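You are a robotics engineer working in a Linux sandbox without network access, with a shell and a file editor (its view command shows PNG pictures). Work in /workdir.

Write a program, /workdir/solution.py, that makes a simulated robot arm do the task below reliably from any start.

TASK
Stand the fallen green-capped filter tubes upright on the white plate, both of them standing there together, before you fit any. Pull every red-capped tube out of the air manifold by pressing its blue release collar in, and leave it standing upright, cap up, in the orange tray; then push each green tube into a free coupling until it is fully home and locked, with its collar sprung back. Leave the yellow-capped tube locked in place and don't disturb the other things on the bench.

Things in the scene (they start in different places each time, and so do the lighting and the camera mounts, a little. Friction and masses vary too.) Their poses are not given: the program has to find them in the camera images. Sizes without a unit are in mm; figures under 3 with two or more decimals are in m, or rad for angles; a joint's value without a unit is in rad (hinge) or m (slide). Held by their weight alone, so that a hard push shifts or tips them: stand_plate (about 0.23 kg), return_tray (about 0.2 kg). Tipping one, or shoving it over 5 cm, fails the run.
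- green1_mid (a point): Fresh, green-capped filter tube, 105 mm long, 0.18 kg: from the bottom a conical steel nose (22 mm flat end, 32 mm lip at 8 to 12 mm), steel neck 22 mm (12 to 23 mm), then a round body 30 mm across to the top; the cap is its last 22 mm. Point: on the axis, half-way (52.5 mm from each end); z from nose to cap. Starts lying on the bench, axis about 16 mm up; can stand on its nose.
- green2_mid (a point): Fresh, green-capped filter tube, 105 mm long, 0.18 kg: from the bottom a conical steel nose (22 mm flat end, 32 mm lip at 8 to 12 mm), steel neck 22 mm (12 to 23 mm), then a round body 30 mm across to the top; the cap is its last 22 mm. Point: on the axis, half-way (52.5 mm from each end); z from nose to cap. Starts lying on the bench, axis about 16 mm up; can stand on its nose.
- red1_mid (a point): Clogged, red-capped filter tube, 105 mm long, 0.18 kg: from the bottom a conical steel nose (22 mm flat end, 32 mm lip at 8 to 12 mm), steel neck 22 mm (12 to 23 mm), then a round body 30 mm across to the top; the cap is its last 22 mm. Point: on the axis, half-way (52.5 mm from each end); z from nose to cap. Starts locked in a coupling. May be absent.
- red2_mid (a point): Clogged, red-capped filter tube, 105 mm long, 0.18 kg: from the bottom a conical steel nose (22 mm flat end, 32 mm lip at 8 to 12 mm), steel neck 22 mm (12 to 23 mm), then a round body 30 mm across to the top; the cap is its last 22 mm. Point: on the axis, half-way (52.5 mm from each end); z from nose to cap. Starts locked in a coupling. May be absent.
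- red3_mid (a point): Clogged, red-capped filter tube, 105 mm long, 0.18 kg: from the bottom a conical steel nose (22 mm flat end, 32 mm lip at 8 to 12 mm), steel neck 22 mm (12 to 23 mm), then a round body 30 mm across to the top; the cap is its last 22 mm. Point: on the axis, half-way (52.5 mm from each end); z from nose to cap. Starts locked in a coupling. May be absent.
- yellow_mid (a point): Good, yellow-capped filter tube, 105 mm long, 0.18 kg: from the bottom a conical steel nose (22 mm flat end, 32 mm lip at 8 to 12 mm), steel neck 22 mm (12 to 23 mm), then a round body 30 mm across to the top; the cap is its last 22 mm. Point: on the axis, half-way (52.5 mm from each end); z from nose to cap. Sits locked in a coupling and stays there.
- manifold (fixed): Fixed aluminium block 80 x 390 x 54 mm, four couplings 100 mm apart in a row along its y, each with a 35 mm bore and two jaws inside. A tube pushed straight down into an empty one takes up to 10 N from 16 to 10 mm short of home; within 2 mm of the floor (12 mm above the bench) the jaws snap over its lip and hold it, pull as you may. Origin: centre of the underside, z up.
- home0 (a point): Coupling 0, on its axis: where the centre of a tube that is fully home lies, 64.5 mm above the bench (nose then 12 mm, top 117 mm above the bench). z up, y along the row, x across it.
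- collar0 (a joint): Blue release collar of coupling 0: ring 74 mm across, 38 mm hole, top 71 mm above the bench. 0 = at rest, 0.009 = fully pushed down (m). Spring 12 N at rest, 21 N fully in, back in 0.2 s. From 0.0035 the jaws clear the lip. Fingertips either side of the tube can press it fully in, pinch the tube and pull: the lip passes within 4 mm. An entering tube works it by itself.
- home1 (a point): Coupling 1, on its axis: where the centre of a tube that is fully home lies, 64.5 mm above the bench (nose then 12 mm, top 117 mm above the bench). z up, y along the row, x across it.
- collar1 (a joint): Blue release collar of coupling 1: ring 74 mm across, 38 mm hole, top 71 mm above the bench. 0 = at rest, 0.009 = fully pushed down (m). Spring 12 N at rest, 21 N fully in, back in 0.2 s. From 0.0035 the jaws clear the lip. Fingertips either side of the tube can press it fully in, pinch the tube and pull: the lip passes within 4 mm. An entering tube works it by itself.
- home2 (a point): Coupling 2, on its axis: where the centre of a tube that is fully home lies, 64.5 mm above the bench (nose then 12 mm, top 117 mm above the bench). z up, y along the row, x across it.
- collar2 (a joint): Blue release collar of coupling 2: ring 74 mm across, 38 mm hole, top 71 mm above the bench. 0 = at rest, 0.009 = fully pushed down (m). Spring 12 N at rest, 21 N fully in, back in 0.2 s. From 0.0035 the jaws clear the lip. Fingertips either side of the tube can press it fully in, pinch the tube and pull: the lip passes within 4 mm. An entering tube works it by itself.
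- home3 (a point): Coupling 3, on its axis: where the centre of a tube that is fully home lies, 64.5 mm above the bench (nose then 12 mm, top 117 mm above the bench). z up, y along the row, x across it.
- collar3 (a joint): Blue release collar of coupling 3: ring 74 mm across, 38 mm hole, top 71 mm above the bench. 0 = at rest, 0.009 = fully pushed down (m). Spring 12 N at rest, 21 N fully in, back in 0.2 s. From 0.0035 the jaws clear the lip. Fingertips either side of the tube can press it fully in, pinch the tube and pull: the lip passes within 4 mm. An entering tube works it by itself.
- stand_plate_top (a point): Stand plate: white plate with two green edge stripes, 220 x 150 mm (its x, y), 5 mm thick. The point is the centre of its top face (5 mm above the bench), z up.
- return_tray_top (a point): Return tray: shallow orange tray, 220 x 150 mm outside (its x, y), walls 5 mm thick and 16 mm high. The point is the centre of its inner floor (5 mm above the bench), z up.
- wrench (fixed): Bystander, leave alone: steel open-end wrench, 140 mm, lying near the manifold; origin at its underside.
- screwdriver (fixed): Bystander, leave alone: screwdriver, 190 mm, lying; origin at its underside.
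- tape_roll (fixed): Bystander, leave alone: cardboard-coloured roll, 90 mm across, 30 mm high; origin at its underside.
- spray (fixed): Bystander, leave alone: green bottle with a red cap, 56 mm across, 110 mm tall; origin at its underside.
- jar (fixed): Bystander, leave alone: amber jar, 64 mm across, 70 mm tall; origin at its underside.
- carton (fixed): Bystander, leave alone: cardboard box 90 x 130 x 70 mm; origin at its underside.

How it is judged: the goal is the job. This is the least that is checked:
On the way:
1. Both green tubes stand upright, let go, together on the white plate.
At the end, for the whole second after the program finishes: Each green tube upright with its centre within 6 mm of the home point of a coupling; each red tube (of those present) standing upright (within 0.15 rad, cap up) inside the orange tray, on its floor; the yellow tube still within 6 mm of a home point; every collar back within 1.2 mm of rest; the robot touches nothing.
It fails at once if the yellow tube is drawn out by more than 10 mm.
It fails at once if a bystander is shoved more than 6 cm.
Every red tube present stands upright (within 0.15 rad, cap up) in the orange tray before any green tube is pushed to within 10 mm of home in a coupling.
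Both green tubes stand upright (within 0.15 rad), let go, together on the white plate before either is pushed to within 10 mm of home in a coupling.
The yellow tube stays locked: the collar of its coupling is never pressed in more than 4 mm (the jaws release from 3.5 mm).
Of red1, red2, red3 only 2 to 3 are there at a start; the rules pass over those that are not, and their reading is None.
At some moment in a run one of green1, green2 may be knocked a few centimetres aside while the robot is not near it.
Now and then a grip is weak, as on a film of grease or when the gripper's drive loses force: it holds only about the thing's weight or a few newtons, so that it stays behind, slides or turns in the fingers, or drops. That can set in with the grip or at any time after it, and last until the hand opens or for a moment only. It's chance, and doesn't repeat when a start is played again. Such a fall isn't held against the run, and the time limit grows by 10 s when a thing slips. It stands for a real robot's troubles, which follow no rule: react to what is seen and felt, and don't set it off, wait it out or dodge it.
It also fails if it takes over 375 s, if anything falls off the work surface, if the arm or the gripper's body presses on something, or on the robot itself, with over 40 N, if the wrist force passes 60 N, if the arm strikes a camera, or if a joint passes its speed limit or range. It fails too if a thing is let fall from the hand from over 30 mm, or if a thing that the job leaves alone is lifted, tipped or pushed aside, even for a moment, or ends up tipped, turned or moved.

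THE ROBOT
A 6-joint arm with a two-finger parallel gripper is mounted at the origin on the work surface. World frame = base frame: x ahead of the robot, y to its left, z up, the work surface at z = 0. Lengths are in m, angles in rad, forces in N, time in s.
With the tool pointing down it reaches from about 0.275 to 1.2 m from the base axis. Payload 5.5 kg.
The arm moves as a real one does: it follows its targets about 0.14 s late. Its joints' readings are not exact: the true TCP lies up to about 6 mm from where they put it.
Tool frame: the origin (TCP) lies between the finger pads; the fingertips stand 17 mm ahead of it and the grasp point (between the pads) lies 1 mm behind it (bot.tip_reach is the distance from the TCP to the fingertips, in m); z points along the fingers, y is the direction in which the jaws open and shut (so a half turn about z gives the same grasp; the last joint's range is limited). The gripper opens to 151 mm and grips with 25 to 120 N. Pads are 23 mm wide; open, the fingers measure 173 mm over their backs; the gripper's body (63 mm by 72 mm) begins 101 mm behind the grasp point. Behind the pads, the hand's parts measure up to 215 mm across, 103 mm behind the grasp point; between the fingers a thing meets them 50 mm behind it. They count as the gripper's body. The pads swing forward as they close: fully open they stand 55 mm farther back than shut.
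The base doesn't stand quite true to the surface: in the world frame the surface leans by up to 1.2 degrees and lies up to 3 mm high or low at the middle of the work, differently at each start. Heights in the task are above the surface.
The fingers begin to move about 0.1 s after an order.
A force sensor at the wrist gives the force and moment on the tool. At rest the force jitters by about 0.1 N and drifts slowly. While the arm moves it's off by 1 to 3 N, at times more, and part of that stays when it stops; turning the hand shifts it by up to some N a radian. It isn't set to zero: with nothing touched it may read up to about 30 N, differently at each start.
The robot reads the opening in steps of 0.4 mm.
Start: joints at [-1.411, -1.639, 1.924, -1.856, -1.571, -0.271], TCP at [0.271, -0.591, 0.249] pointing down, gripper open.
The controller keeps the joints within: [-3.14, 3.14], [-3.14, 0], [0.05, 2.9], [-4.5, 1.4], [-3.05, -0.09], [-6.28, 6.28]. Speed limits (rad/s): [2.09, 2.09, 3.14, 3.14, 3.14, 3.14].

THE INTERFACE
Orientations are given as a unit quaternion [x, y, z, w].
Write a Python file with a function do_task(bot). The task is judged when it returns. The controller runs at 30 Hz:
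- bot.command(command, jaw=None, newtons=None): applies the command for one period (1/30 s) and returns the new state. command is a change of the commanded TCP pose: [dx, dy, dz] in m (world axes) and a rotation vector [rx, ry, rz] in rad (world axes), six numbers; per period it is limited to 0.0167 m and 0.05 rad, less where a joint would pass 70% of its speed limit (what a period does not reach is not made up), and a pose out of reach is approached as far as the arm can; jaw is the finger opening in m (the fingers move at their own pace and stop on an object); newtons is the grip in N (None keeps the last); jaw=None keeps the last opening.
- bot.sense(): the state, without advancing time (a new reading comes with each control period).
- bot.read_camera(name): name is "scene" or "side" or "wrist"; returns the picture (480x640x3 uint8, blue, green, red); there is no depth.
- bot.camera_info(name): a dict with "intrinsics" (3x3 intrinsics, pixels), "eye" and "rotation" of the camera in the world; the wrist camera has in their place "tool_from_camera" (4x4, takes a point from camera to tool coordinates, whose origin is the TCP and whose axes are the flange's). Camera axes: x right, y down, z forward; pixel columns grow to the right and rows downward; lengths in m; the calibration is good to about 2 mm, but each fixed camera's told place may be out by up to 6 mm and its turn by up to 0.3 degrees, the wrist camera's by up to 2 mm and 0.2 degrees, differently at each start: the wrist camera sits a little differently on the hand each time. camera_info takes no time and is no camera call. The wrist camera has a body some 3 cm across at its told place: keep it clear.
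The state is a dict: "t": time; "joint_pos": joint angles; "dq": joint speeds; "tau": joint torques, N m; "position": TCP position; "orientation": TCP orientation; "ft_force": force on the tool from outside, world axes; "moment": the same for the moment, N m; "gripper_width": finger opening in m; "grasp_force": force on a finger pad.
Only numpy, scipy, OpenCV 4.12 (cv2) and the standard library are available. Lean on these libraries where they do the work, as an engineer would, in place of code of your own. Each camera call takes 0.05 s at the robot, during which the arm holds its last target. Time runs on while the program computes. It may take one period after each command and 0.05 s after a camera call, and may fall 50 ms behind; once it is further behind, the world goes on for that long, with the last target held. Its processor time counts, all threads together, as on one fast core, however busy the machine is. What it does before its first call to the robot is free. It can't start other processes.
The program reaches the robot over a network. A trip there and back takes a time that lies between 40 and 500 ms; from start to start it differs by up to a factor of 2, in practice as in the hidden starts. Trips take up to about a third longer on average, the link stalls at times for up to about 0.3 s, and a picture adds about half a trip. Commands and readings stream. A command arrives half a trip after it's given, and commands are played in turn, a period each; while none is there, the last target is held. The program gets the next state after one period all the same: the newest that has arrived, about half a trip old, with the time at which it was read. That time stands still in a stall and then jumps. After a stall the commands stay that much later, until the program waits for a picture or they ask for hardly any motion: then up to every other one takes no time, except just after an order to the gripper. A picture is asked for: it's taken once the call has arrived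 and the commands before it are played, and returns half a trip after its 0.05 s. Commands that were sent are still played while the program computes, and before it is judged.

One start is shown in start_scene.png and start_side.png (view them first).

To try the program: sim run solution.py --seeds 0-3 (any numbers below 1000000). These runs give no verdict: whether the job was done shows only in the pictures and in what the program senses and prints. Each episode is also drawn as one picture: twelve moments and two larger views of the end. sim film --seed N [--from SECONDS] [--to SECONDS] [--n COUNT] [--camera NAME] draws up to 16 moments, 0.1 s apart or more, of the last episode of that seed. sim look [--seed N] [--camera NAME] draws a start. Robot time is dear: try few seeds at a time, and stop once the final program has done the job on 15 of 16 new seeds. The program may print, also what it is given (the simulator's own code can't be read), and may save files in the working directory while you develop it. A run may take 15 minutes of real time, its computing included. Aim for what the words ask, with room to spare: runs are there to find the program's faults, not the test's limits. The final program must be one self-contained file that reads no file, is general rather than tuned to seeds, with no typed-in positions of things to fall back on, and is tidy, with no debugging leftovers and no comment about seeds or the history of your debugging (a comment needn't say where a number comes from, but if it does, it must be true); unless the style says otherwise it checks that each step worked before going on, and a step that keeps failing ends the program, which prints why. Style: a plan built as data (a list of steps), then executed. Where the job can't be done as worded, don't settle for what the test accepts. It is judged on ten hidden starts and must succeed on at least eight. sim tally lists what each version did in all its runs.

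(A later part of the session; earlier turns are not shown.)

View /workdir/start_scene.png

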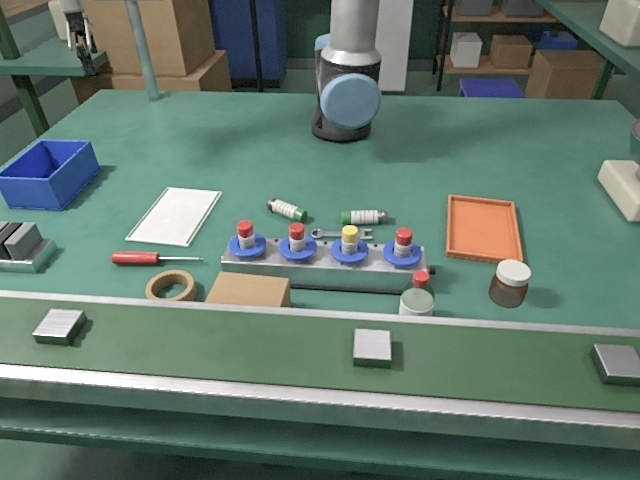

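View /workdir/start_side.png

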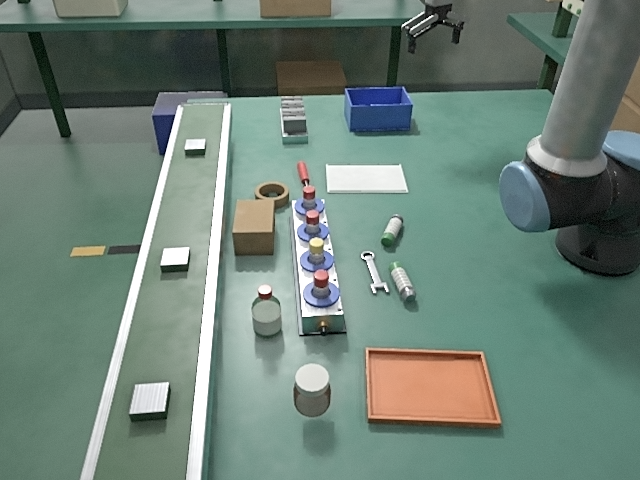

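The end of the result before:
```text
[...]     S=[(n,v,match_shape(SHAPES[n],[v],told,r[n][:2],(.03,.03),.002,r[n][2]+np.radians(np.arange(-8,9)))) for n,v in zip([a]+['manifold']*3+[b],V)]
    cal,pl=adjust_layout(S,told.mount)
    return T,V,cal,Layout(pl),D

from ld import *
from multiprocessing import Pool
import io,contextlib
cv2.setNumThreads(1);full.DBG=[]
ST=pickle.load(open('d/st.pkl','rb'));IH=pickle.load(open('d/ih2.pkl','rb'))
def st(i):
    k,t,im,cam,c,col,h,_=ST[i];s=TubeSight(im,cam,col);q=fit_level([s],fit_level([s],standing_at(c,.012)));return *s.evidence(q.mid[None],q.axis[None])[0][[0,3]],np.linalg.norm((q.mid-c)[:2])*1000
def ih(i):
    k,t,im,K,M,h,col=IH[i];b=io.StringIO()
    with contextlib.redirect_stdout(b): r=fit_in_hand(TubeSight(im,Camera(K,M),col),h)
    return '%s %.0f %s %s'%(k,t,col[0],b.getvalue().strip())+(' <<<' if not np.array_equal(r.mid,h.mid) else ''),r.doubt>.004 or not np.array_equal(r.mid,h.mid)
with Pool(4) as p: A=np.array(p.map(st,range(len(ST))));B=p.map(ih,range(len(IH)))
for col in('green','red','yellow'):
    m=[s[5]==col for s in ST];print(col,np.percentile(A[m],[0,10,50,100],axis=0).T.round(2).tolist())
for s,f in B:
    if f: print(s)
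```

```bash
cd /workdir && sed -n 265,390p f_job.py; cat q.py; sim tally | tail -40
```

```text
        centres = np.vstack([centres - back * grasp.hand[:3, 2] for back in (0, 0.02, 0.04, 0.065)])
        radii = np.tile(radii, 4)
        needed = radii + np.where(radii > 0.012, 0.008 + margin, margin)
        jaw = grasp.hand[:3, 1]
        for rise in np.arange(0, most + 1e-6, 0.001)[:, None] * unit(UP - jaw[2] * jaw):
            raised = centres + rise
            if (self.layout.gaps(raised, self.others(tube), mind_bystanders=False) >= needed).all():
                grasp.hand[:3, 3] += rise
                unknown = self.layout.bystander_gaps(raised) < needed
                return not unknown.any() or self.seen_empty(raised[unknown], radii[unknown])
        return False

    def choose_grasp(self, tube):
        for margin in (0.0035, 0.001):
            for grasp in self.grasps(tube.pose):
                if reachable(grasp.hand) and self.raised_clear(grasp, tube, margin):
                    return grasp
        tube.certain = False
        raise StepFailed(f"there is no room to grasp {tube.name}")

    def pick(self, tube):
        """Grasp a loose tube, standing or fallen; returns its pose in tool coordinates."""
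        arm, grasp = self.arm, self.choose_grasp(tube)
        fingers, goal = grasp.hand[:3, 2], self.pose_for(grasp.hand)
        self.travel(shifted(goal, -0.065 * fingers), grasp.opening)
        if tube.pose.tilt < UPRIGHT_TILT:
            arm.move(goal, 0.1)
            arm.tare()
            return self.grip(tube, grasp.span)

        view = arm.wrist_view()
        sight = self.sight(view, tube.colour)
        seen = fit_level([sight], tube.pose)
        print("   hover", tube.pose, (seen.mid-tube.pose.mid)*1000, round(seen.score,2), grasp.opening, goal)
        if not sight.shows(seen):
            tube.certain = False
            raise StepFailed(f"{tube.name} has moved")
        centres, radii = grasp.spheres()
        on_bare_floor = self.seen_empty(centres[:len(radii) // 2][radii[:len(radii) // 2] == 0], np.zeros(1))
        goal, tube.pose = shifted(goal, seen.mid - tube.pose.mid), seen

        # Feel for the floor with the open fingers, from higher up if something lies in their way.
        # Then back off by as much as they will advance in closing.
        short = 0.003 if on_bare_floor else 0.015
        arm.move(shifted(goal, -0.04 * fingers), 0.15)
        arm.move(shifted(goal, (grasp.swing - short) * fingers), 0.1)
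        arm.tare()
        touch = None if on_bare_floor else arm.feel(fingers, short - 0.003, 5.0)
        if touch is None:
            touch = arm.feel(-UP, 0.012, 5.0)
        print("   touched", on_bare_floor, None if touch is None else (touch-goal[:3])*1000)
        arm.go_to(goal[:3] if touch is None else touch + 0.0015 * UP - grasp.swing * fingers)
        arm.hold(5)
        return self.grip(tube, grasp.span)

    def unlock(self, tube, index):
        """Press the collar in with the fingertips and pinch the tube; returns its pose in tool coordinates."""
        arm, centre = self.arm, self.coupling_in(self.views[-1], index)
        on_collar, swing = COLLAR_TOP + tip_reach(JAW_SNUG), tip_reach(SPAN_ACROSS) - tip_reach(JAW_SNUG)
        self.travel(hand_pose(at_height(centre, on_collar + 0.006), self.row_yaw()), JAW_SNUG)
        arm.tare()
        touch = arm.feel(-UP, 0.012, 6.0, lead=0.0035)
        if touch is None:
            touch = at_height(centre, on_collar)
        # A half-drawn tube holds the collar partly in, so the end of its travel is approached by feel.
        pressed = touch[2] - COLLAR_TRAVEL + swing - 0.0005
        arm.go_to(at_height(centre, max(pressed + 0.001, on_collar - 0.006)), 0.02)
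        arm.catch_up()
        stop = arm.feel(-UP, arm.pose[2] - pressed, 26.0, lead=0.0018)
        print("   collar", (touch[2]-on_collar)*1000, stop, arm.force)
        if stop is not None:
            arm.go_to(at_height(centre, stop[2] + swing - 0.0005))
            arm.catch_up()
        elif arm.force[2] < 12.0:
            raise StepFailed("the collar is not where it was seen")
        else:
            self.correct_height(touch[2] - on_collar)
        tube.pose = standing_at(centre, HOME_NOSE)
        return self.grip(tube, SPAN_ACROSS)

    def correct_height(self, error):
        """The bench is felt to lie higher than it looks: the wrist camera sits that much farther back."""
        old, lift = self.arm.calibration, partial(frame, Rotation.identity())
        self.arm.recalibrate(Calibration(old.bench @ lift(error * UP), lift(-error * UP) @ old.mount))

    def draw_clear(self, tube, held):
        """Lift a tube straight out of its coupling, however far it may have slid in the fingers."""
        if self.arm.feel(UP, 0.008, 15.0, lead=0.0015) is not None:
            self.let_go()
            tube.pose, tube.certain = standing_at(tube.pose.mid, HOME_NOSE), True
            raise StepFailed(f"{tube.name} is still locked in")
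        for _ in range(3):
            short = COLLAR_TOP + 0.015 - held.moved(hand_frame(self.arm.pose)).at(0)[2]
            if short < 0.004:
                break
            self.arm.go_to(self.arm.pose[:3] + short * UP, 0.08)
            _, held = self.see_held(tube, held)
        return held

    def placings(self, held, spots, upright):
        """Yield hand frames that put the held tube on one of the spots: (rank of the spot, frame)."""
        kept_level = np.eye(3)[1 if self.arm.span == SPAN_ACROSS else 0]
        in_tool = np.c_[held.axis, kept_level, np.cross(held.axis, kept_level)]
        if upright:
            attitudes = [(UP, heading(turn)) for turn in np.radians(np.arange(0, 360, 15))]
        else:
            attitudes = [(a * self.layout.along, b * self.layout.inward) for a, b in product((1, -1), repeat=2)]
        for (rank, spot), (axis, level) in product(enumerate(spots), attitudes):
            turned = np.c_[axis, level, np.cross(axis, level)] @ in_tool.T
            mid = spot + (TUBE_LENGTH / 2 if upright else LYING_HEIGHT) * UP
            yield rank, frame(Rotation.from_matrix(turned), mid - turned @ held.mid)

    def vacant(self, spot, tube, radius):
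        return all((np.linalg.norm((tube_spheres(other.pose)[0] - spot)[:, :2], axis=1) > radius + LIP_RADIUS).all()
                   for other in self.others(tube))

    def choose_placing(self, tube, held, site):
        """Hand pose that stands the tube on the site or, if this grasp cannot, lays it on the open bench."""
        offsets = [(0.055, 0), (-0.055, 0)] if site == "plate" else [(0.065, 0), (0, 0), (-0.065, 0)]
        offsets += list(product((0.07, -0.07, 0.035, -0.035, 0), (0.035, -0.035)))
        slots = [transform(self.layout.frames[site], np.array([x, y, SITE_FLOOR])) for x, y in offsets]
        lay_bys = [self.layout.aisle + a * self.layout.inward + b * self.layout.along
                   for a, b in product((0.01, 0.08), (0, -0.13, 0.13))]
        options = []
        for spots, upright in ((slots, True), (lay_bys, False)):
            spots = [spot for spot in spots if self.vacant(spot, tube, 0.036 if upright else 0.07)][:5] or spots
from ld import *
for k in '4420 8308'.split():
  T,V,cal,L,D=views(k);out=[]
  for t,v in zip(T,V):
    if any(abs(t-d[1])<.1 for d in D) or v.carrier[2,2]>-.99 or v.carrier[2,3]>.2: continue
    for col in('green','red','yellow'):
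      s=TubeSight(v.image,v.camera(cal),col)
      for px in s.cap_pixels():
        if not(170<px[1]<215 and 200<px[0]<400): continue
        q=fit_resting(s,px,L.floor_at)
        if q is None:
            f=s.camera.point_at_height(px,.099);q=fit_level([s],standing_at(f,L.floor_at(f)));out.append('%s!%.0f:%.2f/%.2f'%(col[0],t,*s.evidence(q.mid[None],q.axis[None])[0][[0,3]]))
        elif q.tilt<.1: out.append('%s%.2f/%.2f'%(col[0],*s.evidence(q.mid[None],q.axis[None])[0][[0,3]]))
        else: out.append('%sL%.0f'%(col[0],t))
  print(k,' '.join(out))
version 1, probe.py: 1 runs, on seeds 1; peak wrist force 1 N, highest fall 0 mm, largest shift of a thing to be left alone 0 mm
version 2, probe.py: 2 runs, on seeds 3-4; peak wrist force 4 N, highest fall 0 mm, largest shift of a thing to be left alone 0 mm
version 3, dev.py: 1 runs, on seeds 3; peak wrist force 60 N, highest fall 0 mm, largest shift of a thing to be left alone 0 mm
version 4, dev.py: 1 runs, on seeds 3; peak wrist force 33 N, highest fall 0 mm, largest shift of a thing to be left alone 0 mm
version 5, dev.py: 1 runs, on seeds 3; peak wrist force 24 N, highest fall 142 mm, largest shift of a thing to be left alone 0 mm
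version 6, dev.py: 1 runs, on seeds 3; peak wrist force 35 N, highest fall 0 mm, largest shift of a thing to be left alone 0 mm
version 7, dev.py: 1 runs, on seeds 4; peak wrist force 24 N, highest fall 0 mm, largest shift of a thing to be left alone 0 mm
version 8, dev.py: 4 runs, on seeds 10-13; peak wrist force 37 N, highest fall 15 mm, largest shift of a thing to be left alone 0 mm
version 9, dev.py: 4 runs, on seeds 12,14-16; peak wrist force 60 N, highest fall 16 mm, largest shift of a thing to be left alone 0 mm
version 10, dev.py: 4 runs, on seeds 14-15,17-18; peak wrist force 41 N, highest fall 16 mm, largest shift of a thing to be left alone 0 mm
The program as it stands hasn't run.
```

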